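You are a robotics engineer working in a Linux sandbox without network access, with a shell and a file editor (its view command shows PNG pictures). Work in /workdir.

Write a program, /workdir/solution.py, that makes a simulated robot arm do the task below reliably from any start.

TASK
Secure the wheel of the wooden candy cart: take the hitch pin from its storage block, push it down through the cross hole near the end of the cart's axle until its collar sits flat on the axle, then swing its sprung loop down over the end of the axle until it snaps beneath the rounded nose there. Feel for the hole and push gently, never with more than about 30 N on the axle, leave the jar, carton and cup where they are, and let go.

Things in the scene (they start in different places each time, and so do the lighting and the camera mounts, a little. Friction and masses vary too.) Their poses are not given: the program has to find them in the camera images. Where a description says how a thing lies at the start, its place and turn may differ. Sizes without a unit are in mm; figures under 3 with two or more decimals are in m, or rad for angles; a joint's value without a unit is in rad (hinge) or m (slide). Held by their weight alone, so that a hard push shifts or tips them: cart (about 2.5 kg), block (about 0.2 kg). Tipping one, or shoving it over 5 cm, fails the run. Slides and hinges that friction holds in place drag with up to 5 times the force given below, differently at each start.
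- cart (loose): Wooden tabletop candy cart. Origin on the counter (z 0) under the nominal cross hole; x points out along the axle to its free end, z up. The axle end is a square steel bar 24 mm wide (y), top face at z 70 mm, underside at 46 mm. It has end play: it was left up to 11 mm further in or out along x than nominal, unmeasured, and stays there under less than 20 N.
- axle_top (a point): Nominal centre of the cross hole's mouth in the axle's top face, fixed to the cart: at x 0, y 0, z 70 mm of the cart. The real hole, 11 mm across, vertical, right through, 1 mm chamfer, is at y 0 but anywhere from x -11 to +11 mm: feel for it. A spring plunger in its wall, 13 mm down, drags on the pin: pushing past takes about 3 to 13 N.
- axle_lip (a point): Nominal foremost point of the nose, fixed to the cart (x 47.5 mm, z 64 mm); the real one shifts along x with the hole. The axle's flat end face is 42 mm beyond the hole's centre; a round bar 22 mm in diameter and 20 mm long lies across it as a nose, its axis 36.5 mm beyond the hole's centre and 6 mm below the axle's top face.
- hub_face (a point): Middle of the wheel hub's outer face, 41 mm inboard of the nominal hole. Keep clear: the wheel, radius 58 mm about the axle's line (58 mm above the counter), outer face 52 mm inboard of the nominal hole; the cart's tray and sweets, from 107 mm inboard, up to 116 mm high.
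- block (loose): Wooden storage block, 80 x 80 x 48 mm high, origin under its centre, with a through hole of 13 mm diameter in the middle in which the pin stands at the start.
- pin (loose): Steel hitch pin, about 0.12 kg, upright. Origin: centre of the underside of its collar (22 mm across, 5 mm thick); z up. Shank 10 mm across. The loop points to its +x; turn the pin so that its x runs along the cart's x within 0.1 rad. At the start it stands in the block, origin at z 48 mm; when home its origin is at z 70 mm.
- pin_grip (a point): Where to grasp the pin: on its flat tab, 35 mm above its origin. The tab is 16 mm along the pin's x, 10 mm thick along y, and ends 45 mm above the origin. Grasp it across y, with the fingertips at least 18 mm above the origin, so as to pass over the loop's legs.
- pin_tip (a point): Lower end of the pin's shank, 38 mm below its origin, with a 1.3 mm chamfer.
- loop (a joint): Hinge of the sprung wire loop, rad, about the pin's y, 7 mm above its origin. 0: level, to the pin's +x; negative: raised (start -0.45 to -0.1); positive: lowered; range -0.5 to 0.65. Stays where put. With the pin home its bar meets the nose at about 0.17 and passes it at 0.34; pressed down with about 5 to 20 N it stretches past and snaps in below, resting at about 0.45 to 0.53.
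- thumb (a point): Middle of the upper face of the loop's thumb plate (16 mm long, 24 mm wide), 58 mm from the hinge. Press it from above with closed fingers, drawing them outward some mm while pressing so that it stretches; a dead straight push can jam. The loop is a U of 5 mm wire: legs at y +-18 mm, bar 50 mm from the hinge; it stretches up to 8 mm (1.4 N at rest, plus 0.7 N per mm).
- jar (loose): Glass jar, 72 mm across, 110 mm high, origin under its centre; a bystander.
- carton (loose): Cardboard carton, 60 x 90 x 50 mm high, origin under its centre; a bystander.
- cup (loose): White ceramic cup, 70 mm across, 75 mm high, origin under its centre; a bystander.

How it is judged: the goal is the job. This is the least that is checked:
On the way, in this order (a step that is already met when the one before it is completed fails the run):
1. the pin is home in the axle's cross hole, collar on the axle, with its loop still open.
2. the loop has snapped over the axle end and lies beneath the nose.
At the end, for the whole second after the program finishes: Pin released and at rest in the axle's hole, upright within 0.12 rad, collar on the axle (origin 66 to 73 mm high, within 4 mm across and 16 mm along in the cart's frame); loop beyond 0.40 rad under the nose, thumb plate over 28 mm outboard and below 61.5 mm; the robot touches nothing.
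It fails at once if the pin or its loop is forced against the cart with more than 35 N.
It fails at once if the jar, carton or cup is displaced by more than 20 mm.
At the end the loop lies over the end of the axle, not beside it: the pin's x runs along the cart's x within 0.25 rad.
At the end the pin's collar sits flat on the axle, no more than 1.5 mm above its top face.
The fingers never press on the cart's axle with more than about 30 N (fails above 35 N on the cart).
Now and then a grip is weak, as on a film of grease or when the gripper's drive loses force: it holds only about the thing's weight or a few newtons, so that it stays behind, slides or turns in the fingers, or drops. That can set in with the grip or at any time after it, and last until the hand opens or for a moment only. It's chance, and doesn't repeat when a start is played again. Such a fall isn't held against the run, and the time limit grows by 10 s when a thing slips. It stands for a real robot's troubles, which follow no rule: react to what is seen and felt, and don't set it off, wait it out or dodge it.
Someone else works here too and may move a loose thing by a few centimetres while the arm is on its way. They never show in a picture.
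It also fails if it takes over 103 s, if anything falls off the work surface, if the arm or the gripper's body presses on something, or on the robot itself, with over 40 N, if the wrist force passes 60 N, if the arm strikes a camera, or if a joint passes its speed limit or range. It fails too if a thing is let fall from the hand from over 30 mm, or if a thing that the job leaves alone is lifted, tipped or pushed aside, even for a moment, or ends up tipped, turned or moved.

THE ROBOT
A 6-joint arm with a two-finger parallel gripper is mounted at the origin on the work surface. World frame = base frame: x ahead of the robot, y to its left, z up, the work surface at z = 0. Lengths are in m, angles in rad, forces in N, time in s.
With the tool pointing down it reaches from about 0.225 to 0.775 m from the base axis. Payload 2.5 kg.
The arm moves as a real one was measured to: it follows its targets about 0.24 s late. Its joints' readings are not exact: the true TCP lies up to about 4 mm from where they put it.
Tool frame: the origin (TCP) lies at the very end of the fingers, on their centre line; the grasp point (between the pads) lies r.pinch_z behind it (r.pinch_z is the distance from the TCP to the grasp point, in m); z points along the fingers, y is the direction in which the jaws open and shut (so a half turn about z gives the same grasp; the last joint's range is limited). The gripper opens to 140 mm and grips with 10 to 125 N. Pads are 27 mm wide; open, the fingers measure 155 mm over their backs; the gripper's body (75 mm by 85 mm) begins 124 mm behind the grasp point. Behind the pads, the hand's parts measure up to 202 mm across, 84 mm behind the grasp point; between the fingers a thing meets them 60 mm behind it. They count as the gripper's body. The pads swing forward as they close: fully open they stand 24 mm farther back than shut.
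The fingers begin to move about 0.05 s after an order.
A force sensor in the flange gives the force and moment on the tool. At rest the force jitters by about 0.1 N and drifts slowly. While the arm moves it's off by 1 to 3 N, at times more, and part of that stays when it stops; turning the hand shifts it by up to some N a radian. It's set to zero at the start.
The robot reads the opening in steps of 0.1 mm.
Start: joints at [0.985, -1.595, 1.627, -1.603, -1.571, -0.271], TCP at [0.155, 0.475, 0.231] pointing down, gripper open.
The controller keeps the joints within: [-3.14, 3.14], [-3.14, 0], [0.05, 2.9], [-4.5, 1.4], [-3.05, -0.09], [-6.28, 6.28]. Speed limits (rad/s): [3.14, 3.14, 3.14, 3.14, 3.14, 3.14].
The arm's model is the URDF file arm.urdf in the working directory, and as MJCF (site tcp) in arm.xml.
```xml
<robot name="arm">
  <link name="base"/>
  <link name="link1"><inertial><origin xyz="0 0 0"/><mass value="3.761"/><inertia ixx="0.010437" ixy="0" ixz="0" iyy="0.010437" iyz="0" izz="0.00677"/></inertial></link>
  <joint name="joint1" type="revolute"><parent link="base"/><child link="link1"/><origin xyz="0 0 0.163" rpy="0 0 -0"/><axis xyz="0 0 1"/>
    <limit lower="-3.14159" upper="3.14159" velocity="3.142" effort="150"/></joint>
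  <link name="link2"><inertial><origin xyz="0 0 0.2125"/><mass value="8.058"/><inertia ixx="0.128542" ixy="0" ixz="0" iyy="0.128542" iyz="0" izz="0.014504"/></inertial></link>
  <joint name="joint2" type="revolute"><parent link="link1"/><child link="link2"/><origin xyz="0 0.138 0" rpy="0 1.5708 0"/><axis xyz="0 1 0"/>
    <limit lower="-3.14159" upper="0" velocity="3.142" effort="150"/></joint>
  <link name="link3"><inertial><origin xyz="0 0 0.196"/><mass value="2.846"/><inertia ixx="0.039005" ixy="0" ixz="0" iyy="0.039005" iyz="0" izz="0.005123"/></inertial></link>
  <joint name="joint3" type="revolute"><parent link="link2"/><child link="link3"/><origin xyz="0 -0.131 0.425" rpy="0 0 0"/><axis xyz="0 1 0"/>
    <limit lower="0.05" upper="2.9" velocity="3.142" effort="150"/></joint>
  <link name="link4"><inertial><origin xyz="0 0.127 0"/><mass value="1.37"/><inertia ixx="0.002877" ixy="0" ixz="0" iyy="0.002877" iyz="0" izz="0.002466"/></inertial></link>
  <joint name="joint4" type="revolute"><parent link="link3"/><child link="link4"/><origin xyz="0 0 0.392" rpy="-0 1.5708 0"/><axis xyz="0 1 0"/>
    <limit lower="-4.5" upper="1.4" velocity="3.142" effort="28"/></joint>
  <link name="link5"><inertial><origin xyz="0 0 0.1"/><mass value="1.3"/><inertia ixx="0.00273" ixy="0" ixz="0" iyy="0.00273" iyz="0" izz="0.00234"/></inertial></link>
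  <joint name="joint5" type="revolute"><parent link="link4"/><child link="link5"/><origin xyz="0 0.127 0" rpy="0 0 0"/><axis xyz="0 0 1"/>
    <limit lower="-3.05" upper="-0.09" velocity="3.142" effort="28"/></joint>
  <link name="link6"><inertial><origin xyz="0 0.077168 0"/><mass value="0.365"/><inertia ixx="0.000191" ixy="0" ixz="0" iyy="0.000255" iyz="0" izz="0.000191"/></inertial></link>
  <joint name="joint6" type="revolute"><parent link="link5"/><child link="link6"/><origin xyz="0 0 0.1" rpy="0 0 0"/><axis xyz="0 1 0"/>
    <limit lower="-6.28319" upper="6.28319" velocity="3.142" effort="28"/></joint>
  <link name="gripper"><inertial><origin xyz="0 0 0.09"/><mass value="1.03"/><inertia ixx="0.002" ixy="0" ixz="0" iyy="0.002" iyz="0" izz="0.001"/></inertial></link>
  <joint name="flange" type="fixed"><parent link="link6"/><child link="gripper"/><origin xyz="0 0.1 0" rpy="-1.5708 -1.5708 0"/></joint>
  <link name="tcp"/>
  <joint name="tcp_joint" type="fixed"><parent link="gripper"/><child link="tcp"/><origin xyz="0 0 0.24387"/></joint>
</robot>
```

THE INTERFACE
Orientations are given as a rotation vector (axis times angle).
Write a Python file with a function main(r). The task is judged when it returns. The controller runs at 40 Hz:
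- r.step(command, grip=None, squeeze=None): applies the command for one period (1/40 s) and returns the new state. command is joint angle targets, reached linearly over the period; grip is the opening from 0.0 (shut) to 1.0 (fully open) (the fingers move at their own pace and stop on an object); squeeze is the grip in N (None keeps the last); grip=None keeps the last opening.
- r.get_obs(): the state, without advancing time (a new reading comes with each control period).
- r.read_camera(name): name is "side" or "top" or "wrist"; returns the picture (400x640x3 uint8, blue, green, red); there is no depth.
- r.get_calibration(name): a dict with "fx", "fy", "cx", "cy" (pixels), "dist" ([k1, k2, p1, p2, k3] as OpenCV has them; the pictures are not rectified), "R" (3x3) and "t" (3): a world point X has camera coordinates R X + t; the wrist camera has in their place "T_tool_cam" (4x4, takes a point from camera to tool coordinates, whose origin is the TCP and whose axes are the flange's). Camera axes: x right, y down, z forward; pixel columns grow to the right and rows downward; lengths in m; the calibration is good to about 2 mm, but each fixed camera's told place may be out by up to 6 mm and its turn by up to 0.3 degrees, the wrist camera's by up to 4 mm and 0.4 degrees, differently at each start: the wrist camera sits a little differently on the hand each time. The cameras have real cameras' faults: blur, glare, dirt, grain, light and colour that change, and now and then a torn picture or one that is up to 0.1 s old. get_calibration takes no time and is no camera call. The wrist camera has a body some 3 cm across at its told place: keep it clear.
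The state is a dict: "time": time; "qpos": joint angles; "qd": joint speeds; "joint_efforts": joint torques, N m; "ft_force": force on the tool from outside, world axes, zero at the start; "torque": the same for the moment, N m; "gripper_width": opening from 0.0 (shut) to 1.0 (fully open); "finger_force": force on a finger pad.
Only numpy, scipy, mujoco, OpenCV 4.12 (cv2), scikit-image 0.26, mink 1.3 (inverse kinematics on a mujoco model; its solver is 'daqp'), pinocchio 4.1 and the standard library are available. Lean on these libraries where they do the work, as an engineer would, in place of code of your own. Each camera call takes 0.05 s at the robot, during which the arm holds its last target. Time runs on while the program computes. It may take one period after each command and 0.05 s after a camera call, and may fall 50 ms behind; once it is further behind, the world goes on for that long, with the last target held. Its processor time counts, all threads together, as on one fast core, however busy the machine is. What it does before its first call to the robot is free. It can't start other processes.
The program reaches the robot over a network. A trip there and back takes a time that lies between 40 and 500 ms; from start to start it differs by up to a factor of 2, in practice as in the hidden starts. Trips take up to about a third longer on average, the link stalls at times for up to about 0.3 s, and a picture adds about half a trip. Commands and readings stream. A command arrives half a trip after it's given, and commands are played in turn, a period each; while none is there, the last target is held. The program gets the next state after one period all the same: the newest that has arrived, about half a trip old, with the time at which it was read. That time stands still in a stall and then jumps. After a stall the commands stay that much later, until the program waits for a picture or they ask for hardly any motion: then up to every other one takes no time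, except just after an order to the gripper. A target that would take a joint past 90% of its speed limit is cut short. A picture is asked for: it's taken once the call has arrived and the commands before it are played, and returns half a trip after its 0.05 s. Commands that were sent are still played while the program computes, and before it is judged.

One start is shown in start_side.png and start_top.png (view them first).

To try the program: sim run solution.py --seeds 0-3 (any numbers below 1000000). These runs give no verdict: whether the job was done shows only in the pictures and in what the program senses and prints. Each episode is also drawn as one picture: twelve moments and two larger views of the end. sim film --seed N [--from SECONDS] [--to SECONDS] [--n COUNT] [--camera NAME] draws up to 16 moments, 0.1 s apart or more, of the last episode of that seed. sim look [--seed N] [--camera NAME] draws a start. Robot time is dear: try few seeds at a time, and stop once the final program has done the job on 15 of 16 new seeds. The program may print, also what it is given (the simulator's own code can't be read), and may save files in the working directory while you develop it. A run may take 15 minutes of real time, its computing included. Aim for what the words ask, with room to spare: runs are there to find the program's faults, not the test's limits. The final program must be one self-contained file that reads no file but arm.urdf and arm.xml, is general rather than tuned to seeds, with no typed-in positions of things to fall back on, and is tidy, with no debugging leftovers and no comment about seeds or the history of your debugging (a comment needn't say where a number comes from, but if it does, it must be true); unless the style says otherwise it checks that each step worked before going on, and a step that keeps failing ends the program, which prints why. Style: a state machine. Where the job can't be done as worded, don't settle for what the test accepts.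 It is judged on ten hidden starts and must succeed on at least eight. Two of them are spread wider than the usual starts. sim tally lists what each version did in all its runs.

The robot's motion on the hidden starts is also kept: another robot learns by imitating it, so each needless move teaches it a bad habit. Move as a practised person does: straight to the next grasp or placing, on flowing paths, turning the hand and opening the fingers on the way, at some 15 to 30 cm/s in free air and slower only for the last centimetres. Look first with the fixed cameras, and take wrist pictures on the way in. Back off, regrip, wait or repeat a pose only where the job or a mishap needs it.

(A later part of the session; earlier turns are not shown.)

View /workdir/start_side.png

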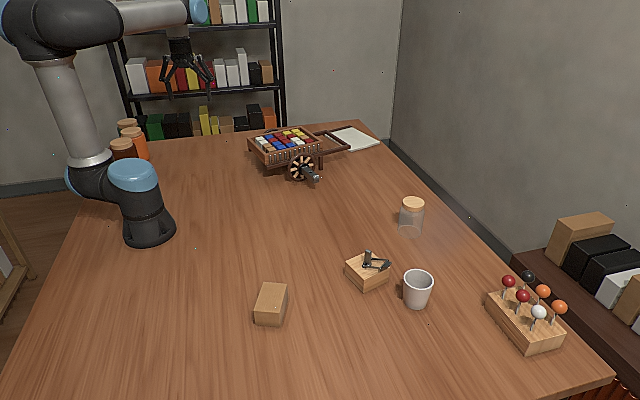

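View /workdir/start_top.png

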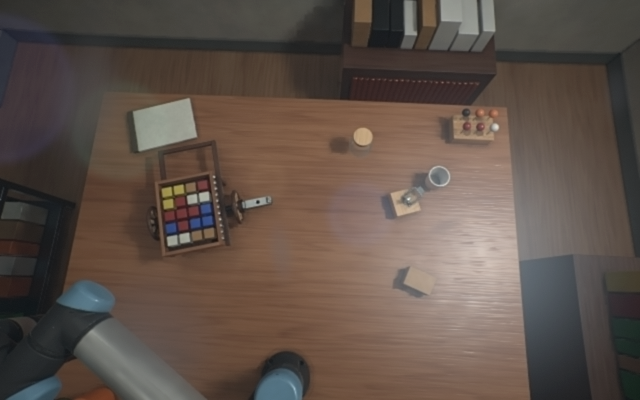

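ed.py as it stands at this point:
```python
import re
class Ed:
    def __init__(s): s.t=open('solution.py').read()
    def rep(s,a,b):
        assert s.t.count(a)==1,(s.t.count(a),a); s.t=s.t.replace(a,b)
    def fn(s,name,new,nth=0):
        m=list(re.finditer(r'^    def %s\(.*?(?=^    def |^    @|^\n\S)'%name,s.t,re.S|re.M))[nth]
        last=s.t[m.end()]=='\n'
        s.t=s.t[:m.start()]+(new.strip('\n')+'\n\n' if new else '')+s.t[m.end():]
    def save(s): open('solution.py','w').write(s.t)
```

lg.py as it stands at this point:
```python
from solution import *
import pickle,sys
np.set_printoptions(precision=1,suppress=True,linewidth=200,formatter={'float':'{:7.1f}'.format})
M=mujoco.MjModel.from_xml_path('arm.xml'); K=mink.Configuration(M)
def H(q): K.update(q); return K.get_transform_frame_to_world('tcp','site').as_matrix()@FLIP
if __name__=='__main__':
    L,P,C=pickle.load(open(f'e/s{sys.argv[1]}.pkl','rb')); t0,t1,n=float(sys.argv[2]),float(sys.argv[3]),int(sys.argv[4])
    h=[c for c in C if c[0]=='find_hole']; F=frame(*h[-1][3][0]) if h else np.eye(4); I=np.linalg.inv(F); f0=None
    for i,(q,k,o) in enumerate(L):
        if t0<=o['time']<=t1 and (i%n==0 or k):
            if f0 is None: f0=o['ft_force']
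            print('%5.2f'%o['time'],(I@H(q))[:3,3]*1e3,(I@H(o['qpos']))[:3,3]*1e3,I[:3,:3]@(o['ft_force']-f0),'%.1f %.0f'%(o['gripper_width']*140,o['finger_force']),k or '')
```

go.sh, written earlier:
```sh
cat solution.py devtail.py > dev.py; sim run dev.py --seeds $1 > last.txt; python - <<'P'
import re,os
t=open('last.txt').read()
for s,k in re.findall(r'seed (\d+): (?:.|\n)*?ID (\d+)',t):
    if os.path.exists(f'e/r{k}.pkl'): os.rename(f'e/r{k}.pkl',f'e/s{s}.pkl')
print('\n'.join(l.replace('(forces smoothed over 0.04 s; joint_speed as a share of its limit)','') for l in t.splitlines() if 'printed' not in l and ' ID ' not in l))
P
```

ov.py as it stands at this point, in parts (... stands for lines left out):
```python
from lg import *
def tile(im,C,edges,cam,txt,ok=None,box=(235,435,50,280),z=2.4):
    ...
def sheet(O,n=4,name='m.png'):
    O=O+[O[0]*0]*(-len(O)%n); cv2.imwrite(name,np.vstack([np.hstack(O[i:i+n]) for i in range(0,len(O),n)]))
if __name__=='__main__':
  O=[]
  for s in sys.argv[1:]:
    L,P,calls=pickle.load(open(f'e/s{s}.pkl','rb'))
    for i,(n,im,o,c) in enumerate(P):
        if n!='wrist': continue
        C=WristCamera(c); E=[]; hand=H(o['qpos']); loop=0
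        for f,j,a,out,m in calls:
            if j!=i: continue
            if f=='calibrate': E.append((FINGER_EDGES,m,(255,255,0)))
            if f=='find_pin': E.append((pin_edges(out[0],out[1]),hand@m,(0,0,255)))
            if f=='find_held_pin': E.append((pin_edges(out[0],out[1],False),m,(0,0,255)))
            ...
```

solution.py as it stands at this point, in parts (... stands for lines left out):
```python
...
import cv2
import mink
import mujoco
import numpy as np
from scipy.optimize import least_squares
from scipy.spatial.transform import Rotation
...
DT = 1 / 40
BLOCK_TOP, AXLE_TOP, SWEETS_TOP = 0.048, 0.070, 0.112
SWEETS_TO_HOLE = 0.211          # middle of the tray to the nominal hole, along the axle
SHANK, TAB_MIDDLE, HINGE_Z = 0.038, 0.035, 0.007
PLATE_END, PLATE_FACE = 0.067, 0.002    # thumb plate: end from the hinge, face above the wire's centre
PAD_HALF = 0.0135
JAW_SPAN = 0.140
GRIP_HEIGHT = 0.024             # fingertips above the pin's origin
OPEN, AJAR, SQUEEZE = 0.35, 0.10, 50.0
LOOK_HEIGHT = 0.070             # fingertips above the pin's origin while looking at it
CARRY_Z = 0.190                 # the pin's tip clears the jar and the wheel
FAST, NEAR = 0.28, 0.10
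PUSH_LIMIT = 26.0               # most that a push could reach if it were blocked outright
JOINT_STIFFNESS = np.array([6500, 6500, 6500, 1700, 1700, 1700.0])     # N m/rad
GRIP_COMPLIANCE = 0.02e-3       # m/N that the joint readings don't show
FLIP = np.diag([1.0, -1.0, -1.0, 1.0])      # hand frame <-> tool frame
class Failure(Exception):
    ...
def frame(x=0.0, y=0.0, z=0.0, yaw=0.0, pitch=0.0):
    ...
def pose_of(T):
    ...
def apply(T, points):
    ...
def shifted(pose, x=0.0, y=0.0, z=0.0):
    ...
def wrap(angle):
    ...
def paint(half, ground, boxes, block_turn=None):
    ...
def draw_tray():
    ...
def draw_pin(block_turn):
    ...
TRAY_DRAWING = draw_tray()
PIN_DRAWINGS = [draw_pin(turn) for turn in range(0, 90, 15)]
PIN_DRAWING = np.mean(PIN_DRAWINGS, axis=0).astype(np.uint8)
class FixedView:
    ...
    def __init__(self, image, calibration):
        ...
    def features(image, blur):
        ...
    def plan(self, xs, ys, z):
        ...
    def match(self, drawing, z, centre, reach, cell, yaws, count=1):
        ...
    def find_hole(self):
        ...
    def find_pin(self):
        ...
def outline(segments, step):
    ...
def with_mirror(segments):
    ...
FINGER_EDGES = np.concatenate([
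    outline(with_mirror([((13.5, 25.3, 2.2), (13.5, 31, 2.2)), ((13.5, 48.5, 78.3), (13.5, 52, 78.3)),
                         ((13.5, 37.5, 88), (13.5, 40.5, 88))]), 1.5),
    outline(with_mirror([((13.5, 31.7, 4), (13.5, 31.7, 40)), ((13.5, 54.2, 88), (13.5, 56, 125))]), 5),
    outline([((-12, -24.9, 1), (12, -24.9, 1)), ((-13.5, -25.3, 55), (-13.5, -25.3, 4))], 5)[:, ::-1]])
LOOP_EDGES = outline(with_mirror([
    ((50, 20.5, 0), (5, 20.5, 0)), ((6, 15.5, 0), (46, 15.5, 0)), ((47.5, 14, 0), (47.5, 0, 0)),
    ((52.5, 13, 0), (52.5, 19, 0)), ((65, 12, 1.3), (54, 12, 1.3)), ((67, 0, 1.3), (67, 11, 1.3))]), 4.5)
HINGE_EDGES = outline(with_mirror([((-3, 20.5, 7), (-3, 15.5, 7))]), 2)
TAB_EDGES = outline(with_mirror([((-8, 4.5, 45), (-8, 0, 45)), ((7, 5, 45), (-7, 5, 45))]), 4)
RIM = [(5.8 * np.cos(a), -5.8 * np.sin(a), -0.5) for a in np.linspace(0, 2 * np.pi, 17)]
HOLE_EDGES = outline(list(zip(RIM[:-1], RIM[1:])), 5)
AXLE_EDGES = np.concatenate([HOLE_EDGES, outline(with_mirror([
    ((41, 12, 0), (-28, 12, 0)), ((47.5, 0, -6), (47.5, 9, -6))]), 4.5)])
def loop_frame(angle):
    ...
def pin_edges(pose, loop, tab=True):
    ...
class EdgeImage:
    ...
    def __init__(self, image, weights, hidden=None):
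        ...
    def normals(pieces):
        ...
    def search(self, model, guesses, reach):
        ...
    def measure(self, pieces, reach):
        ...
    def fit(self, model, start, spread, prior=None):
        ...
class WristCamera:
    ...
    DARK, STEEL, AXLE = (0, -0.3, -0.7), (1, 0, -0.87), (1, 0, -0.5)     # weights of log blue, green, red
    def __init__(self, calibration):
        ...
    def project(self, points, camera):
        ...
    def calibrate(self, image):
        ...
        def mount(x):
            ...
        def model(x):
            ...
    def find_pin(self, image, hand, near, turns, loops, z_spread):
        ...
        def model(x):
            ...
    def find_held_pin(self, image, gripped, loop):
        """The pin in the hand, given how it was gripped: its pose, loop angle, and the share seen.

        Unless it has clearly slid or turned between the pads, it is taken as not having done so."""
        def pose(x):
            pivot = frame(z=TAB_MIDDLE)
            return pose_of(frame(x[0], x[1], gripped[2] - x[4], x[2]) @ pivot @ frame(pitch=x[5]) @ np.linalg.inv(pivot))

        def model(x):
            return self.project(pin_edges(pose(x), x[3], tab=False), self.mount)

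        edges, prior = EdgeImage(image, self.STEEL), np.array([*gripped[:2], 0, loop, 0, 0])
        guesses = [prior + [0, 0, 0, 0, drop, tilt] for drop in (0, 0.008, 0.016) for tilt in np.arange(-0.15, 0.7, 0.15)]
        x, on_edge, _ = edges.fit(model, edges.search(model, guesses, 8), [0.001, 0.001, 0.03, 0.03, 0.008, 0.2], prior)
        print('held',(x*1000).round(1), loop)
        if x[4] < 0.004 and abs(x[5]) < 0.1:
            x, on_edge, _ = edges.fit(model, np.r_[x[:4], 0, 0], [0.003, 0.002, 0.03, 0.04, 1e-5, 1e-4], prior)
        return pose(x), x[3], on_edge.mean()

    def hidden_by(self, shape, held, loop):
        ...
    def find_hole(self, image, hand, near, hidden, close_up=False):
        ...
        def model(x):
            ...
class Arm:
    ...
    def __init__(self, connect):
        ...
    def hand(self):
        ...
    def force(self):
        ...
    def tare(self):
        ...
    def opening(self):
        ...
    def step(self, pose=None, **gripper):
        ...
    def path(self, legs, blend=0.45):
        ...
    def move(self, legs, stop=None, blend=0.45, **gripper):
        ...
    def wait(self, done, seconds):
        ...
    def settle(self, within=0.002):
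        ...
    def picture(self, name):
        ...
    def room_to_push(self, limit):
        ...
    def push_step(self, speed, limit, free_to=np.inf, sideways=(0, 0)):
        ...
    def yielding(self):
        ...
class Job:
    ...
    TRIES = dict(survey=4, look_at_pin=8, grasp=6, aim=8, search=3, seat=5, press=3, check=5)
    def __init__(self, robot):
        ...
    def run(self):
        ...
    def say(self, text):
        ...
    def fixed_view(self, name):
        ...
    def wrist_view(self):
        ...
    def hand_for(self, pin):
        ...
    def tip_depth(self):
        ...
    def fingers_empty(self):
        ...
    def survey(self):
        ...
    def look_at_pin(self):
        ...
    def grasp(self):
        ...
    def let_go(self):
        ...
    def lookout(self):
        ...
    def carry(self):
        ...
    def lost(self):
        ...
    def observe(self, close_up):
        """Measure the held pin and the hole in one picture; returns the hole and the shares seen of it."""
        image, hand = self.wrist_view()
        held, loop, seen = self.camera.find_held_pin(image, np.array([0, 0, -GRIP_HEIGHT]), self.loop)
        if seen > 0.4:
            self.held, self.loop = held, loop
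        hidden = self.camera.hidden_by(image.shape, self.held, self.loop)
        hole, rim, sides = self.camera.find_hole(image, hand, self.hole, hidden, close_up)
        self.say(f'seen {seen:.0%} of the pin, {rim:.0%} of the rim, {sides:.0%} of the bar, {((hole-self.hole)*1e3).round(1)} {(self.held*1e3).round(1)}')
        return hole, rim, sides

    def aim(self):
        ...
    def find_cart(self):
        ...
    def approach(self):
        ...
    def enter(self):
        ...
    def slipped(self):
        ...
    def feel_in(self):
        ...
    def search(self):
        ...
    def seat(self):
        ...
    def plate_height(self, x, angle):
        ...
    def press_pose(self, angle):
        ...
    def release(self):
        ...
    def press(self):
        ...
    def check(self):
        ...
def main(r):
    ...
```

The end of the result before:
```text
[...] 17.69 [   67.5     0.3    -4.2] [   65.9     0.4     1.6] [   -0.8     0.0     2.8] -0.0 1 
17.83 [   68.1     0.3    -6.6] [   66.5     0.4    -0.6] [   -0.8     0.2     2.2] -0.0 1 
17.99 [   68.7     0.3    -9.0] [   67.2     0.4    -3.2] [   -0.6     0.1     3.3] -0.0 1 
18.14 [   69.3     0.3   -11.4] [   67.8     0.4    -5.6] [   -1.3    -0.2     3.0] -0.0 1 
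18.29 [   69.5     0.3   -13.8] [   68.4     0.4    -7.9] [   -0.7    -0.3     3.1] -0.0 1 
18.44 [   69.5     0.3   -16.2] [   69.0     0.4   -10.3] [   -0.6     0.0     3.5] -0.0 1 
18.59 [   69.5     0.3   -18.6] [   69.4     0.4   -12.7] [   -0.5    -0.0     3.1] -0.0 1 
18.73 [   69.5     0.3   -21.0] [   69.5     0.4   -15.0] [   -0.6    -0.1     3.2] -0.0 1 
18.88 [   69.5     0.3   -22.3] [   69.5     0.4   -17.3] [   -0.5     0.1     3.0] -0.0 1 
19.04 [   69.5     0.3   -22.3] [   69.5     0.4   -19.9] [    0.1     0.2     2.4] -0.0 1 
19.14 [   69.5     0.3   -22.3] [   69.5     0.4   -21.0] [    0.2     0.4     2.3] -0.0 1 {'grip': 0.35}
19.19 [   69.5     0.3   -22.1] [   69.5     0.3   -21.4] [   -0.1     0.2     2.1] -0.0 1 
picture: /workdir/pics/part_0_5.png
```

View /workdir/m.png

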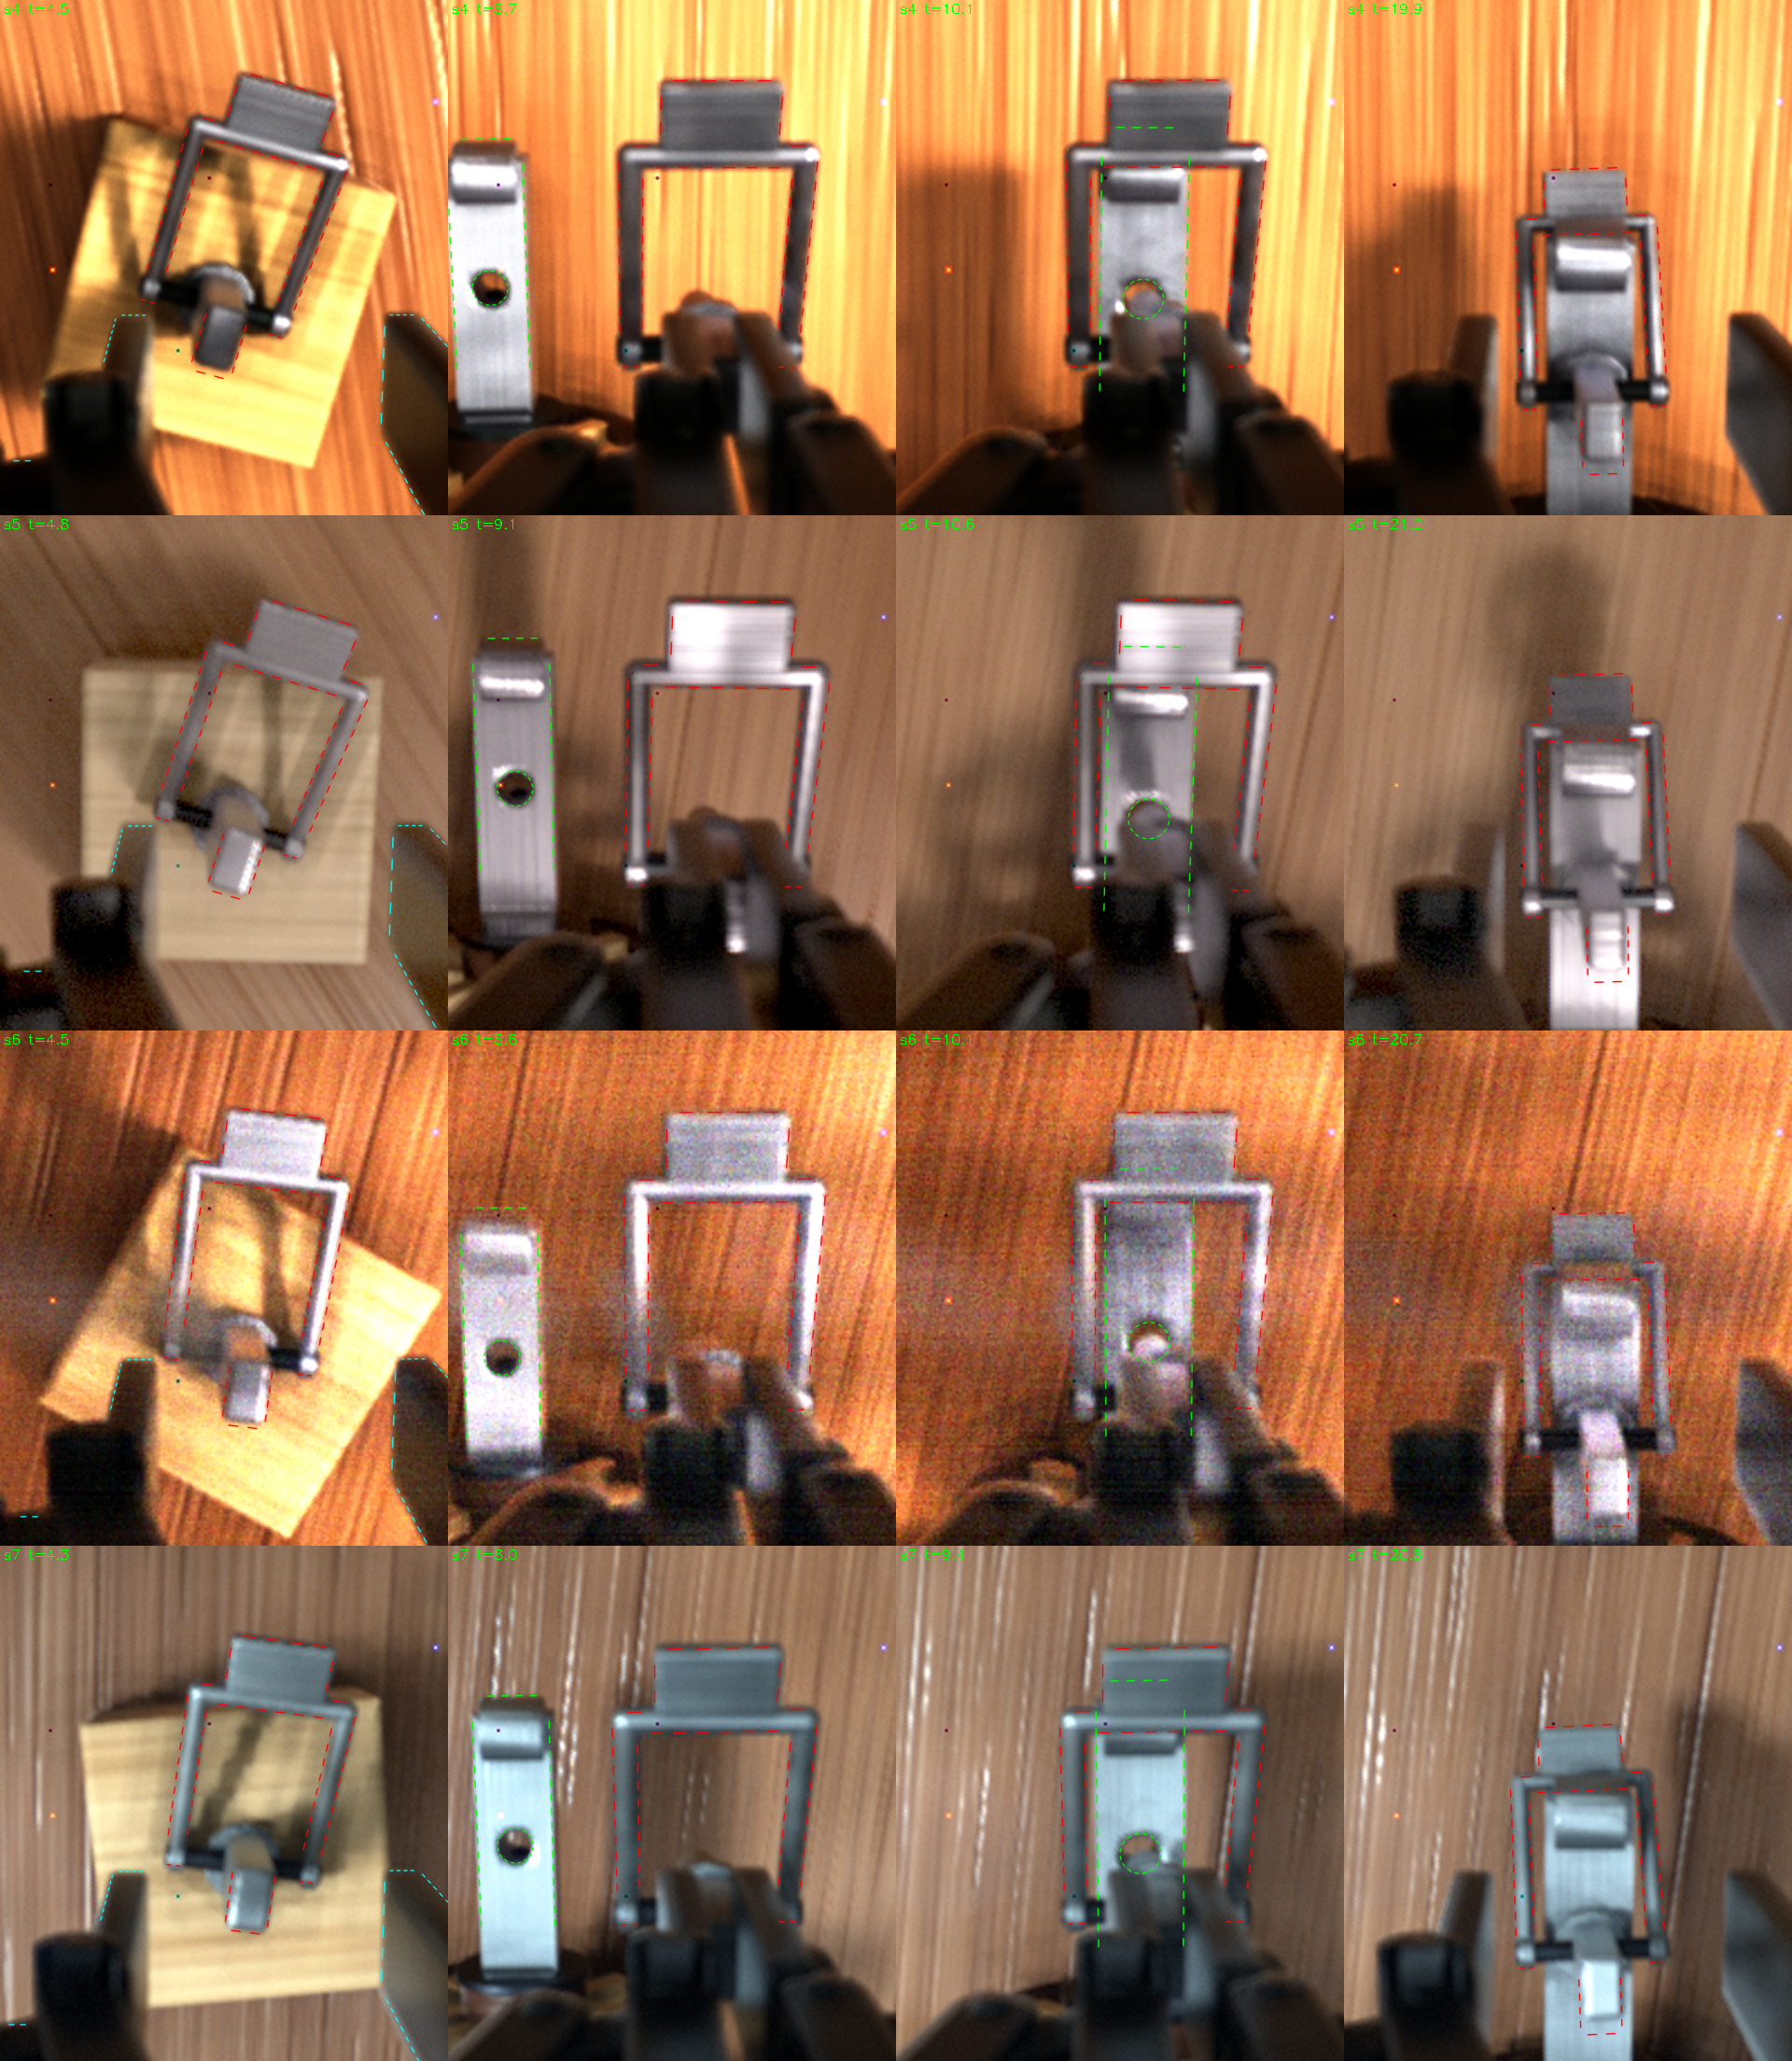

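```bash
cd /workdir; python - <<'E'
from ed import *
e=Ed()
e.rep("[0.003, 0.002, 0.03, 0.04, 1e-5, 1e-4]","[0.0005, 0.0005, 0.01, 0.01, 1e-5, 1e-4]")
e.rep("        print('held',(x*1000).round(1), loop)\n","")
e.rep('''        if seen > 0.4:
            self.held, self.loop = held, loop
''','''        if seen > 0.4:
            self.held = held
''')
e.rep("held, loop, seen = self.camera.find_held_pin","held, seen = self.camera.find_held_pin")
e.rep("return pose(x), x[3], on_edge.mean()","return pose(x), on_edge.mean()")
e.rep("its pose, loop angle, and the share seen.","its pose and the share of its outline seen.")
e.save()
E
sed -i 's/E.append((pin_edges(out\[0\],out\[1\],False),m/E.append((pin_edges(out[0],a[1],False),m/' ov.py
cat > extra_side.py <<'E'

_run=Job.run
def run(self):
    _run(self)
    a=self.arm; p=self.pin
    for sgn in (-1,):
        yaw=p[3]+sgn*np.pi/2
        q=shifted(p,x=.025,z=.1); q[3]=yaw
        a.move([(q,.2)]); 
        for pitch,z in((.75,.07),):
            q=shifted(np.r_[shifted(p,x=.03)[:3],yaw,pitch],x=.04,z=z-.02); a.move([(q,.1)]); a.settle(.0003); a.picture('wrist')
Job.run=run
E
sed -i 's/^cat solution.py devtail.py/cat solution.py $2 devtail.py/' go.sh; bash go.sh 5,8,9 extra_side.py
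python - <<'E'
from ov import *
O=[]
for s in (5,8,9):
    L,P,calls=pickle.load(open(f'e/s{s}.pkl','rb')); n,im,o,c=P[-1]; C=WristCamera(c); m=calls[-1][4]; p=calls[-1][2][1]
    O.append(tile(im,C,[(apply(frame(*p)@loop_frame(a),LOOP_EDGES[[0,1,2,3,4,5,6,7,8,9]]),H(o['qpos'])@m,col) for a,col in((.4,(0,0,255)),(.5,(0,255,0)))],None,str(s),box=(230,450,60,260),z=3))
sheet(O,3)
E
```

View /workdir/m.png

```text
seed 5: ran (25.99 s, 0.18 s of it while the program computed)
  peaks : {'wrist_N': 22.64, 'joint_speed': 0.53}
      0.1 s  survey: cart match 0.72, pin match 0.64
      4.8 s  fingers: 86% of the outline seen
      4.8 s  pin: 76% of the outline seen, loop at -0.43
      6.1 s  grasp: fingers 7.3 mm apart
      9.1 s  seen 74% of the pin, 100% of the rim, 88% of the bar, [1.1 2.  0.  2.7 0. ] [ -0.6  -0.1 -24.   -7.2   0. ]
     10.6 s  seen 74% of the pin, 83% of the rim, 60% of the bar, [-0.4  0.4  0.  -1.9  0. ] [ -0.3  -0.  -24.   -7.3   0. ]
     15.4 s  seat: drag 5 N, then 13 N at -0.1 mm
     19.4 s  press: 2 N at most
     21.1 s  check: 76% of the pin seen, loop at 0.42
    done: the pin is home and its loop is shut
seed 8: ran (27.69 s, 0.18 s of it while the program computed)
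  peaks : {'wrist_N': 25.69, 'joint_speed': 0.41}; upsets: ['cart was moved 16 mm at 3.0 s']
      0.2 s  survey: cart match 0.72, pin match 0.55
      4.9 s  fingers: 64% of the outline seen
      4.9 s  pin: 81% of the outline seen, loop at -0.28
      6.4 s  grasp: fingers 7.3 mm apart
      9.2 s  seen 76% of the pin, 100% of the rim, 85% of the bar, [10.3 29.8  0.   8.7  0. ] [ -0.4  -0.6 -24.   -5.4  -0. ]
     10.9 s  seen 72% of the pin, 100% of the rim, 100% of the bar, [-0.7 -0.2  0.  -3.   0. ] [ -0.5  -0.6 -24.   -6.8  -0. ]
     16.8 s  seat: drag 5 N, then 13 N at -0.4 mm
     20.8 s  press: 2 N at most
     22.6 s  check: 69% of the pin seen, loop at 0.46
    done: the pin is home and its loop is shut
seed 9: ran (35.77 s, 0.23 s of it while the program computed)
  peaks : {'wrist_N': 40.27, 'joint_speed': 0.23}; upsets: ['cart was moved 22 mm at 9.4 s']
      0.2 s  survey: cart match 0.61, pin match 0.56
      4.8 s  fingers: 86% of the outline seen
      4.8 s  pin: 91% of the outline seen, loop at -0.15
      6.2 s  grasp: fingers 7.3 mm apart
      8.8 s  seen 84% of the pin, 100% of the rim, 94% of the bar, [-2.4 -1.4  0.   7.9  0. ] [ -0.3  -0.1 -24.    2.5   0. ]
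     10.3 s  seen 59% of the pin, 0% of the rim, 0% of the bar, [-0.9 -0.4  0.   1.2  0. ] [   3.4   -0.2  -23.3    1.7 -131.8]
     11.8 s  seen 74% of the pin, 100% of the rim, 79% of the bar, [-19.  -11.2   0.   -3.2   0. ] [ -0.3  -0.2 -24.    3.6   0. ]
     13.2 s  seen 76% of the pin, 67% of the rim, 100% of the bar, [-0.2 -0.1  0.   2.2  0. ] [  1.1  -0.8 -28.2  17.5 -64. ]
     28.6 s  seat: the collar did not come to rest on the axle
     30.1 s  pin: 40% of the outline seen, loop at -0.25
     30.8 s  pin: 43% of the outline seen, loop at -0.23
     31.6 s  pin: 41% of the outline seen, loop at -0.20
     32.2 s  pin: 35% of the outline seen, loop at -0.21
     33.0 s  pin: 41% of the outline seen, loop at -0.24
     33.7 s  pin: 43% of the outline seen, loop at -0.23
     34.4 s  pin: 43% of the outline seen, loop at -0.22
    stopped: "look_at_pin" did not work in 8 tries
seed 5 drawn, picture: /workdir/pics/film_43_5.png
seed 8 drawn, picture: /workdir/pics/film_43_8.png
seed 9 drawn, picture: /workdir/pics/film_43_9.png
3 run
```

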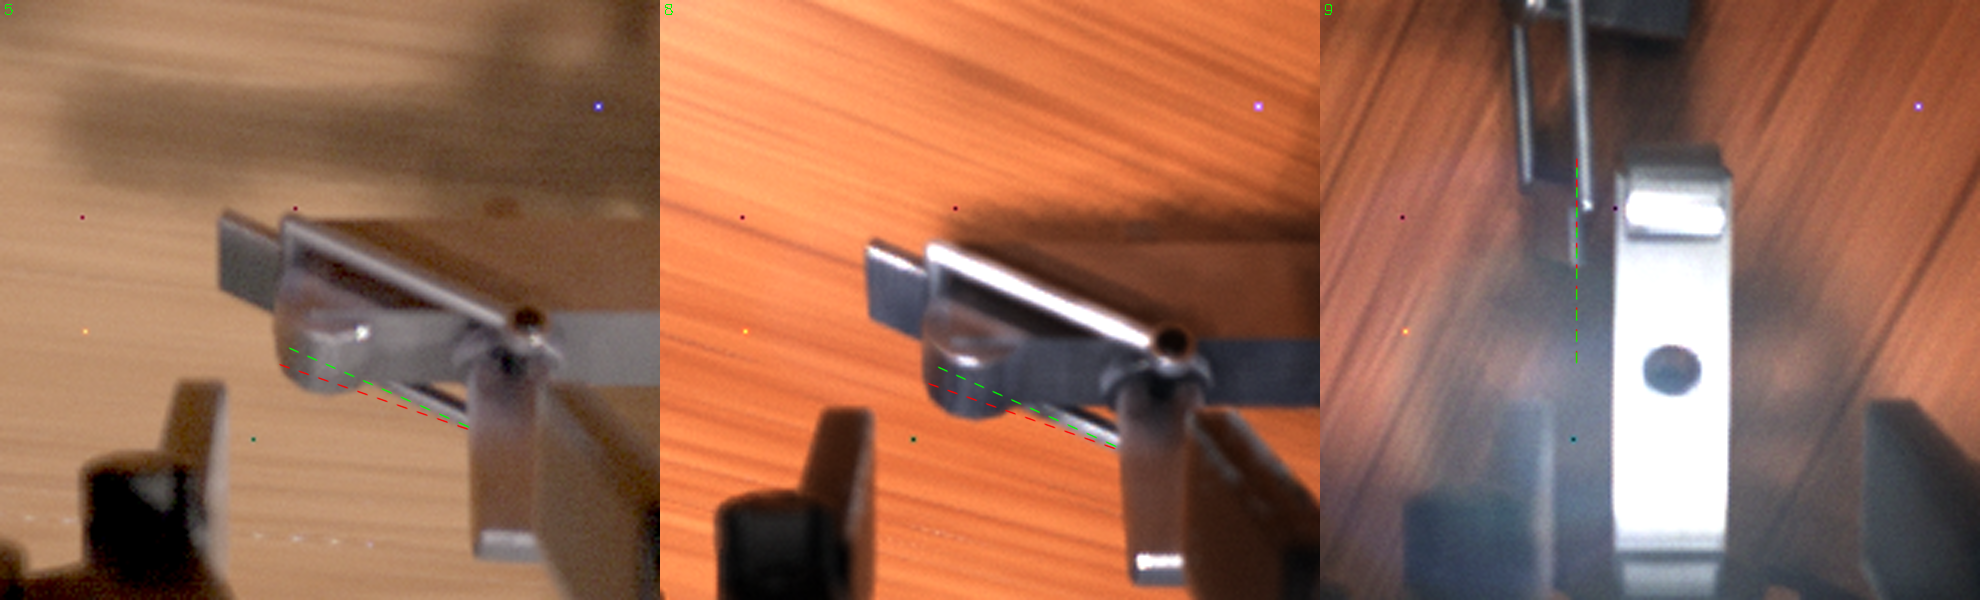

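```bash
cd /workdir; python - <<'E'
from ov import *
for s,k,b in ((5,(526,320),(290,220)),(8,(1171-660,343),(932-660,247))):
    L,P,calls=pickle.load(open(f'e/s{s}.pkl','rb')); n,im,o,c=P[-1]; C=WristCamera(c); m=calls[-1][4]; p=calls[-1][2][1]
    print('measured slope',(k[1]-b[1])/(k[0]-b[0]))
    for a in (.4,.45,.5,.55):
        u=C.project(apply(frame(*p)@loop_frame(a),[[0,-.019,0],[.051,-.019,0]]),H(o['qpos'])@m); d=u[0]-u[1]; print(a,round(d[1]/d[0],3))
E
python lg.py 9 13 29 10 | head -70; python - <<'E'
from ov import *
L,P,calls=pickle.load(open(f'e/s9.pkl','rb'))
O=[]
for f,j,a,out,m in calls:
    if f=='find_held_pin': O.append(tile(P[j][1],WristCamera(P[j][3]),[(pin_edges(out[0],a[1],False),m,(0,0,255))],None,''))
sheet(O)
E
```

View /workdir/m.png

```text
measured slope 0.423728813559322
0.4 0.324
0.45 0.368
0.5 0.414
0.55 0.461
measured slope 0.401673640167364
0.4 0.329
0.45 0.374
0.5 0.421
0.55 0.469
13.38 [    0.6     0.8    74.1] [    0.3     0.3    73.9] [    0.0     0.0     0.0] 7.9 39 
13.62 [    0.7     0.9    72.0] [    0.1     0.4    73.9] [   -0.9     0.2     0.1] 7.9 39 
13.89 [    0.7     0.9    71.2] [    0.7     0.7    73.3] [   -0.1     0.1     0.2] 7.9 39 
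14.13 [    0.7     0.9    69.7] [    0.7     0.8    71.7] [   -0.4     0.3     0.1] 7.9 39 
14.40 [    0.7     0.9    68.5] [    0.7     0.8    70.4] [   -0.1     0.5    -0.1] 7.9 39 
14.65 [    0.7     0.9    67.1] [    0.7     0.8    69.0] [   -0.1     0.2     0.2] 7.9 39 
14.88 [    0.7     0.9    65.8] [    0.7     0.8    67.8] [   -0.3     0.3     0.3] 7.9 39 
15.13 [    0.7     0.9    64.5] [    0.7     0.8    66.5] [   -0.4     0.2     0.4] 7.9 39 
15.40 [    0.7     0.9    63.1] [    0.7     0.8    65.1] [   -0.4     0.4     0.2] 7.9 39 
15.65 [    0.7     0.9    61.8] [    0.7     0.8    63.7] [   -0.4     0.1     0.5] 7.9 39 
15.90 [    0.7     0.9    60.5] [    0.7     0.8    62.4] [   -0.2     0.5     0.2] 7.9 39 
16.15 [    0.7     0.9    59.2] [    0.8     0.9    61.3] [   -0.2    -0.4     4.6] 7.9 39 
16.39 [    0.7     0.9    58.4] [    1.0     1.0    60.3] [    0.2    -0.4     6.1] 8.0 39 
16.64 [    0.7     0.9    57.2] [    1.0     1.0    59.4] [    0.3    -0.8     5.9] 8.0 39 
16.90 [    0.7     0.9    51.3] [    1.0     1.0    58.3] [    0.4    -0.7     6.0] 8.1 39 
17.09 [    0.7     0.8    46.4] [    1.3     1.3    56.8] [    0.1    -4.0    23.6] 7.5 53 
17.40 [    0.8     0.5    50.9] [    3.2     2.3    52.5] [    6.6    -3.6    41.4] 7.5 55 
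17.64 [    1.2     0.3    50.6] [    3.0     2.0    53.3] [    3.6    -4.5    40.6] 7.5 55 
17.89 [    1.4     0.0    51.6] [    2.9     1.8    53.8] [    2.3    -3.7    37.9] 7.5 55 
18.13 [    1.5    -0.1    52.1] [    2.7     1.5    54.5] [    0.5    -3.5    36.4] 7.5 54 
18.40 [    1.5    -0.3    52.7] [    2.6     1.3    55.0] [   -0.6    -2.6    35.1] 7.5 54 
18.62 [    1.4    -0.4    53.1] [    2.4     1.1    55.4] [   -1.3    -2.6    33.9] 7.5 54 
18.89 [    1.4    -0.5    53.5] [    2.2     0.9    55.8] [   -2.3    -2.3    33.0] 7.5 54 
19.15 [    1.3    -0.6    53.7] [    2.1     0.8    56.0] [   -2.5    -2.2    31.7] 7.5 54 
19.39 [    1.2    -0.7    53.9] [    2.0     0.7    56.2] [   -1.8    -1.1    29.0] 7.5 54 
19.64 [    1.2    -0.7    53.9] [    1.9     0.6    56.2] [   -1.8    -0.7    27.4] 7.5 54 
19.90 [    1.2    -0.7    54.0] [    1.8     0.5    56.3] [   -1.3    -0.3    26.6] 7.5 54 
20.15 [    1.2    -0.7    54.0] [    1.8     0.5    56.3] [   -1.4    -0.2    26.1] 7.5 54 
20.40 [    1.2    -0.7    54.0] [    1.8     0.5    56.3] [   -1.4    -0.3    26.3] 7.5 54 
20.64 [    1.2    -0.7    54.0] [    1.8     0.5    56.3] [   -1.4    -0.2    26.1] 7.5 54 
20.86 [    1.2    -0.7    54.0] [    1.8     0.5    56.3] [   -1.5    -0.2    26.1] 7.5 54 
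21.14 [    1.2    -0.7    54.0] [    1.8     0.5    56.3] [   -1.4    -0.2    25.9] 7.5 54 
21.40 [    1.2    -0.7    54.0] [    1.8     0.5    56.3] [   -1.2    -0.3    26.3] 7.5 54 
21.65 [    1.2    -0.7    54.0] [    1.8     0.5    56.3] [   -1.2    -0.1    26.0] 7.5 54 
21.90 [    1.2    -0.7    54.0] [    1.8     0.5    56.3] [   -1.2    -0.1    26.0] 7.5 54 
22.14 [    1.2    -0.7    54.0] [    1.8     0.5    56.3] [   -1.4    -0.1    26.0] 7.5 54 
22.38 [    1.2    -0.7    54.0] [    1.8     0.5    56.3] [   -1.4    -0.3    26.1] 7.5 54 
22.65 [    1.2    -0.7    54.0] [    1.8     0.5    56.3] [   -1.3    -0.1    26.0] 7.5 54 
22.90 [    1.2    -0.7    54.0] [    1.8     0.5    56.3] [   -1.5    -0.2    26.1] 7.5 54 
23.14 [    1.2    -0.7    54.0] [    1.8     0.5    56.3] [   -1.3    -0.2    26.0] 7.5 54 
23.40 [    1.2    -0.7    54.0] [    1.8     0.5    56.3] [   -1.6    -0.1    26.2] 7.5 54 
23.64 [    1.2    -0.7    54.0] [    1.8     0.5    56.3] [   -1.2    -0.1    26.2] 7.5 54 
23.89 [    1.2    -0.7    54.0] [    1.8     0.5    56.3] [   -1.3    -0.3    26.0] 7.5 54 
24.14 [    1.2    -0.7    54.0] [    1.8     0.5    56.3] [   -1.3    -0.2    26.0] 7.5 54 
24.39 [    1.2    -0.7    54.0] [    1.8     0.5    56.3] [   -1.3    -0.2    26.2] 7.5 54 
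24.62 [    1.2    -0.7    54.0] [    1.8     0.5    56.3] [   -1.5    -0.3    26.1] 7.5 54 
24.90 [    1.2    -0.7    54.0] [    1.8     0.5    56.3] [   -1.3    -0.2    26.1] 7.5 54 
25.14 [    1.2    -0.7    54.0] [    1.8     0.5    56.3] [   -1.4    -0.3    26.1] 7.5 54 
25.40 [    1.2    -0.7    54.0] [    1.8     0.5    56.3] [   -1.3    -0.2    26.0] 7.5 54 
25.65 [    1.2    -0.7    54.0] [    1.8     0.5    56.3] [   -1.3    -0.4    26.0] 7.5 54 
25.90 [    1.2    -0.7    54.0] [    1.8     0.5    56.3] [   -1.2    -0.1    26.1] 7.5 54 
26.07 [    1.2    -0.7    54.0] [    1.8     0.5    56.3] [   -1.3    -0.4    26.1] 7.5 54 
26.40 [    1.2    -0.7    54.0] [    1.8     0.5    56.3] [   -1.3    -0.2    26.1] 7.5 54 
26.65 [    1.2    -0.7    54.0] [    1.8     0.5    56.3] [   -1.3    -0.2    26.1] 7.5 54 
26.90 [    1.2    -0.7    54.0] [    1.8     0.5    56.3] [   -1.5    -0.1    26.1] 7.5 54 
27.14 [    1.2    -0.7    54.0] [    1.8     0.5    56.3] [   -1.5    -0.2    26.0] 7.5 54 
27.39 [    1.2    -0.7    54.0] [    1.8     0.5    56.3] [   -1.4    -0.4    26.0] 7.5 54 
27.65 [    1.2    -0.7    54.0] [    1.8     0.5    56.3] [   -1.5    -0.2    26.1] 7.5 54 
27.89 [    1.2    -0.7    54.0] [    1.8     0.5    56.3] [   -1.3    -0.3    25.8] 7.5 54 
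28.15 [    1.2    -0.7    54.0] [    1.8     0.5    56.3] [   -1.4    -0.3    26.0] 7.5 54 
28.38 [    1.2    -0.7    54.0] [    1.8     0.5    56.3] [   -1.3    -0.1    26.1] 7.5 54 
28.62 [    1.2    -0.7    54.0] [    1.8     0.5    56.3] [   -1.4    -0.3    26.0] 7.5 54 {'grip': 0.1}
28.90 [    1.2    -0.7    54.1] [    1.2    -0.6    54.5] [   -0.2    -0.5     0.7] 14.0 0
```

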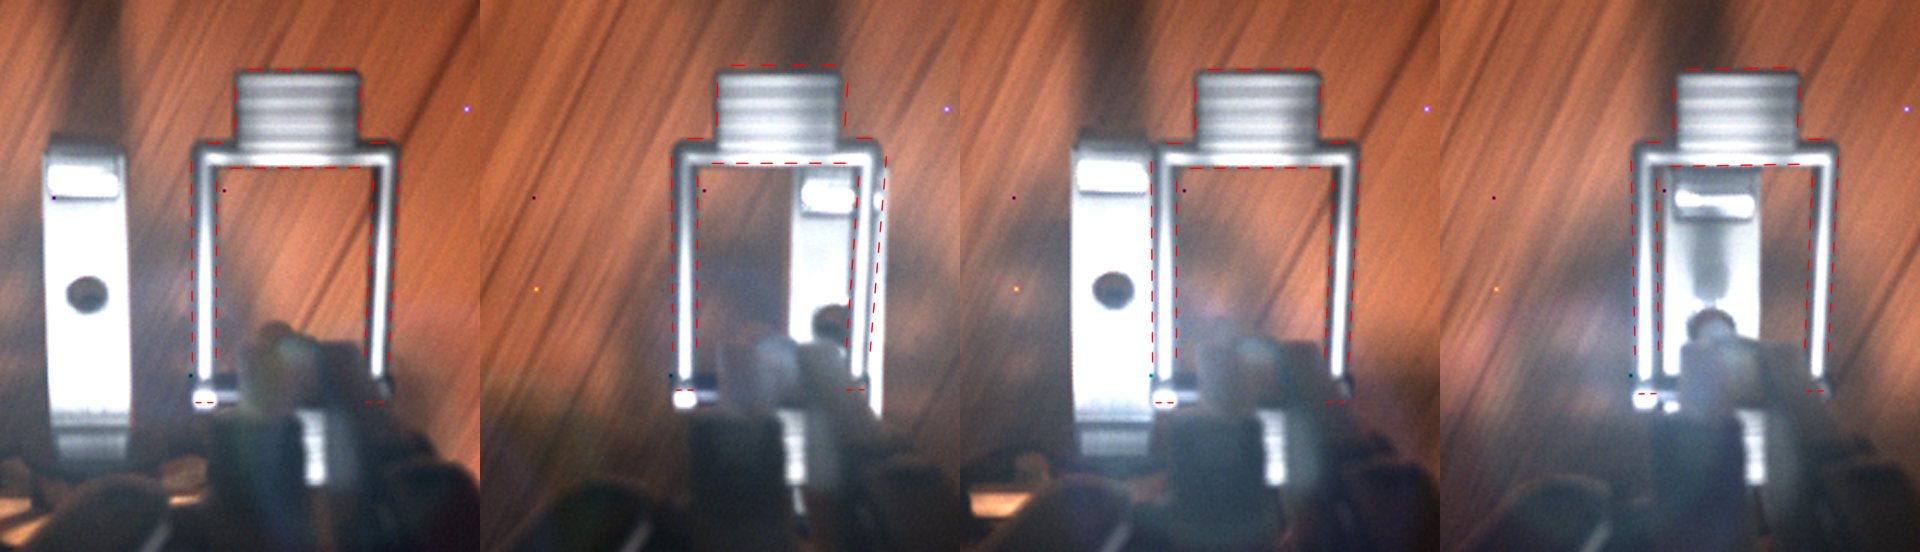

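```bash
cd /workdir; python - <<'E'
from lg import *
for s,t0,t1 in((9,6,18),(0,5.4,7),(3,5.8,7),(8,6,16)):
    L,P,calls=pickle.load(open(f'e/s{s}.pkl','rb')); last=None; print('seed',s)
    for q,k,o in L:
        v=np.array([o['gripper_width']*1400,o['finger_force']])
        if t0<o['time']<t1 and (last is None or abs(v-last).max()>1.5): print('  %.2f z=%.1f w=%.1f f=%.1f Fz=%.1f'%(o['time'],H(o['qpos'])[2,3]*1e3,v[0]/10,v[1],o['ft_force'][2])); last=v
E
```

```text
seed 9
  6.02 z=72.7 w=34.9 f=0.0 Fz=-0.1
  6.04 z=72.6 w=28.7 f=0.0 Fz=-0.1
  6.07 z=72.5 w=22.5 f=0.0 Fz=-0.3
  6.09 z=72.4 w=16.3 f=0.0 Fz=0.2
  6.12 z=72.3 w=8.3 f=29.3 Fz=15.2
  6.15 z=72.5 w=7.3 f=50.1 Fz=-0.1
  7.83 z=189.8 w=7.5 f=46.9 Fz=-2.1
  7.86 z=189.9 w=7.8 f=40.8 Fz=-4.0
  16.38 z=130.4 w=8.0 f=39.3 Fz=4.4
  17.00 z=127.5 w=7.5 f=51.9 Fz=8.8
  17.17 z=126.2 w=7.5 f=54.4 Fz=35.1
seed 0
  5.42 z=73.5 w=49.0 f=0.0 Fz=-0.1
  5.47 z=73.0 w=48.1 f=0.0 Fz=0.1
  5.50 z=72.8 w=43.1 f=0.0 Fz=-0.2
  5.52 z=72.7 w=39.0 f=0.0 Fz=0.2
  5.54 z=72.6 w=32.9 f=0.0 Fz=-0.1
  5.58 z=72.4 w=24.6 f=0.0 Fz=-0.1
  5.60 z=72.3 w=18.3 f=0.0 Fz=0.0
  5.62 z=72.3 w=12.1 f=0.0 Fz=0.2
  5.65 z=72.3 w=7.3 f=51.2 Fz=8.3
  5.90 z=72.3 w=8.1 f=37.6 Fz=-0.1
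  5.92 z=72.2 w=9.3 f=15.0 Fz=0.3
  5.95 z=72.2 w=9.6 f=7.9 Fz=0.2
  5.98 z=72.2 w=9.7 f=5.9 Fz=-0.6
  6.25 z=83.4 w=9.7 f=4.2 Fz=-1.2
  6.35 z=94.8 w=7.0 f=0.0 Fz=-0.2
  6.36 z=95.9 w=4.0 f=0.0 Fz=-0.6
  6.38 z=99.3 w=0.7 f=0.0 Fz=-0.5
  6.42 z=105.1 w=0.0 f=0.0 Fz=-1.2
  6.60 z=132.8 w=0.9 f=0.0 Fz=-0.5
  6.62 z=137.0 w=6.0 f=0.0 Fz=0.5
  6.64 z=139.6 w=9.9 f=0.0 Fz=0.7
  6.67 z=143.3 w=16.1 f=0.0 Fz=0.6
  6.70 z=147.4 w=24.4 f=0.0 Fz=1.4
  6.72 z=150.0 w=30.7 f=0.0 Fz=1.2
  6.75 z=152.1 w=37.0 f=0.0 Fz=1.0
  6.77 z=153.3 w=41.1 f=0.0 Fz=0.4
  6.79 z=154.6 w=46.9 f=0.0 Fz=0.6
  6.81 z=155.3 w=48.3 f=0.0 Fz=0.6
  6.83 z=155.8 w=48.9 f=0.0 Fz=0.9
seed 3
  5.83 z=73.4 w=49.0 f=0.0 Fz=-0.2
  5.89 z=72.8 w=43.1 f=0.0 Fz=-0.3
  5.92 z=72.7 w=37.1 f=0.0 Fz=-0.3
  5.94 z=72.5 w=30.8 f=0.0 Fz=-0.4
  5.96 z=72.5 w=26.7 f=0.0 Fz=-0.2
  5.98 z=72.4 w=20.4 f=0.0 Fz=-0.0
  6.01 z=72.3 w=14.1 f=0.0 Fz=-0.3
  6.03 z=72.2 w=8.3 f=28.4 Fz=7.9
  6.06 z=72.4 w=7.3 f=50.1 Fz=3.3
  6.28 z=72.3 w=8.8 f=24.0 Fz=-1.0
  6.31 z=72.2 w=9.4 f=12.1 Fz=0.6
  6.33 z=72.2 w=9.5 f=9.6 Fz=0.7
  6.55 z=74.2 w=9.6 f=8.1 Fz=-1.6
  6.69 z=83.4 w=9.6 f=6.6 Fz=-2.0
  6.77 z=91.7 w=9.5 f=4.5 Fz=-1.1
  6.80 z=95.9 w=2.7 f=0.0 Fz=-1.4
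  6.82 z=98.1 w=0.8 f=0.0 Fz=-0.8
  6.83 z=99.3 w=0.4 f=0.0 Fz=-1.4
  6.85 z=102.7 w=0.1 f=0.0 Fz=-1.4
seed 8
  6.03 z=74.4 w=49.0 f=0.0 Fz=-0.1
  6.22 z=72.5 w=34.9 f=0.0 Fz=0.1
  6.22 z=72.5 w=32.9 f=0.0 Fz=0.1
  6.24 z=72.4 w=28.7 f=0.0 Fz=0.1
  6.27 z=72.3 w=22.5 f=0.0 Fz=0.2
  6.30 z=72.3 w=14.1 f=0.0 Fz=0.3
  6.33 z=72.2 w=8.3 f=28.9 Fz=13.5
  6.37 z=72.4 w=7.3 f=50.6 Fz=3.0
```

```bash
cd /workdir; cat > drop.py <<'E'
import mujoco,numpy as np,collections
X='''<mujoco><compiler angle="radian"/><option timestep=".001"/><default><geom density="2200" friction=".5" solref=".004 1"/></default><worldbody><geom type="plane" size="1 1 1"/>
<body pos="0 0 .166"><freejoint/><geom type="cylinder" fromto="0 0 -.038 0 0 0" size=".005" mass=".035"/><geom type="cylinder" fromto="0 0 0 0 0 .005" size=".011" mass=".02"/>
<geom type="box" pos="0 0 .025" size=".008 .005 .02" mass="%f"/><geom type="cylinder" fromto="0 -.021 .007 0 .021 .007" size=".003" mass=".003"/>
<body pos="0 0 .007"><joint axis="0 1 0" range="-.5 .65" frictionloss=".06" armature="1e-4"/><geom type="capsule" fromto="0 .018 0 .05 .018 0" size=".0025" mass=".005"/><geom type="capsule" fromto="0 -.018 0 .05 -.018 0" size=".0025" mass=".005"/>
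<geom type="capsule" fromto=".05 -.018 0 .05 .018 0" size=".0025" mass=".004"/><geom type="box" pos=".059 0 0" size=".008 .012 .002" mass=".004"/></body></body></worldbody></mujoco>'''
rng=np.random.default_rng(0)
for mt in (.045,.025):
  m=mujoco.MjModel.from_xml_string(X%mt); C=collections.defaultdict(list)
  for i in range(150):
    d=mujoco.MjData(m); d.qpos[7]=l=rng.uniform(-.45,-.1); d.qvel[:2]=rng.normal(0,.12,2); d.qvel[3:6]=rng.normal(0,1,3)+[0,1,0]
    mujoco.mj_step(m,d,2500); u=d.xmat[1].reshape(3,3)[2]; u=np.array([u[0],abs(u[1]),u[2]])
    C[tuple((u*2.5).round()+0)].append([*u,d.qpos[2],d.qpos[7]-l,np.hypot(*d.qpos[:2])])
  for k,v in C.items(): print(mt,len(v),np.mean(v,0).round(3),np.std(v,0).round(3))
E
python drop.py
```

```text
0.045 100 [ 0.08   0.912 -0.399  0.023 -0.012  0.072] [0.048 0.001 0.01  0.    0.055 0.02 ]
0.045 12 [-0.769  0.     0.638  0.028 -0.246  0.037] [0.016 0.    0.02  0.001 0.021 0.012]
0.045 35 [-0.81   0.     0.586  0.026 -0.204  0.043] [0.001 0.    0.002 0.    0.077 0.018]
0.045 3 [ 0.921  0.388 -0.042  0.011  0.048  0.04 ] [0.    0.    0.    0.    0.018 0.018]
0.025 97 [-0.124  0.926  0.353  0.018  0.008  0.053] [0.045 0.005 0.002 0.    0.04  0.021]
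0.025 26 [-0.734  0.     0.678  0.029 -0.147  0.031] [0.022 0.    0.024 0.001 0.026 0.014]
0.025 21 [-0.81   0.     0.587  0.026 -0.123  0.043] [0.001 0.    0.001 0.    0.058 0.02 ]
0.025 1 [ 0.021  0.911 -0.412  0.023  0.03   0.05 ] [0. 0. 0. 0. 0. 0.]
0.025 5 [-0.212  0.913  0.349  0.018 -0.036  0.04 ] [0.007 0.001 0.    0.    0.022 0.013]
```

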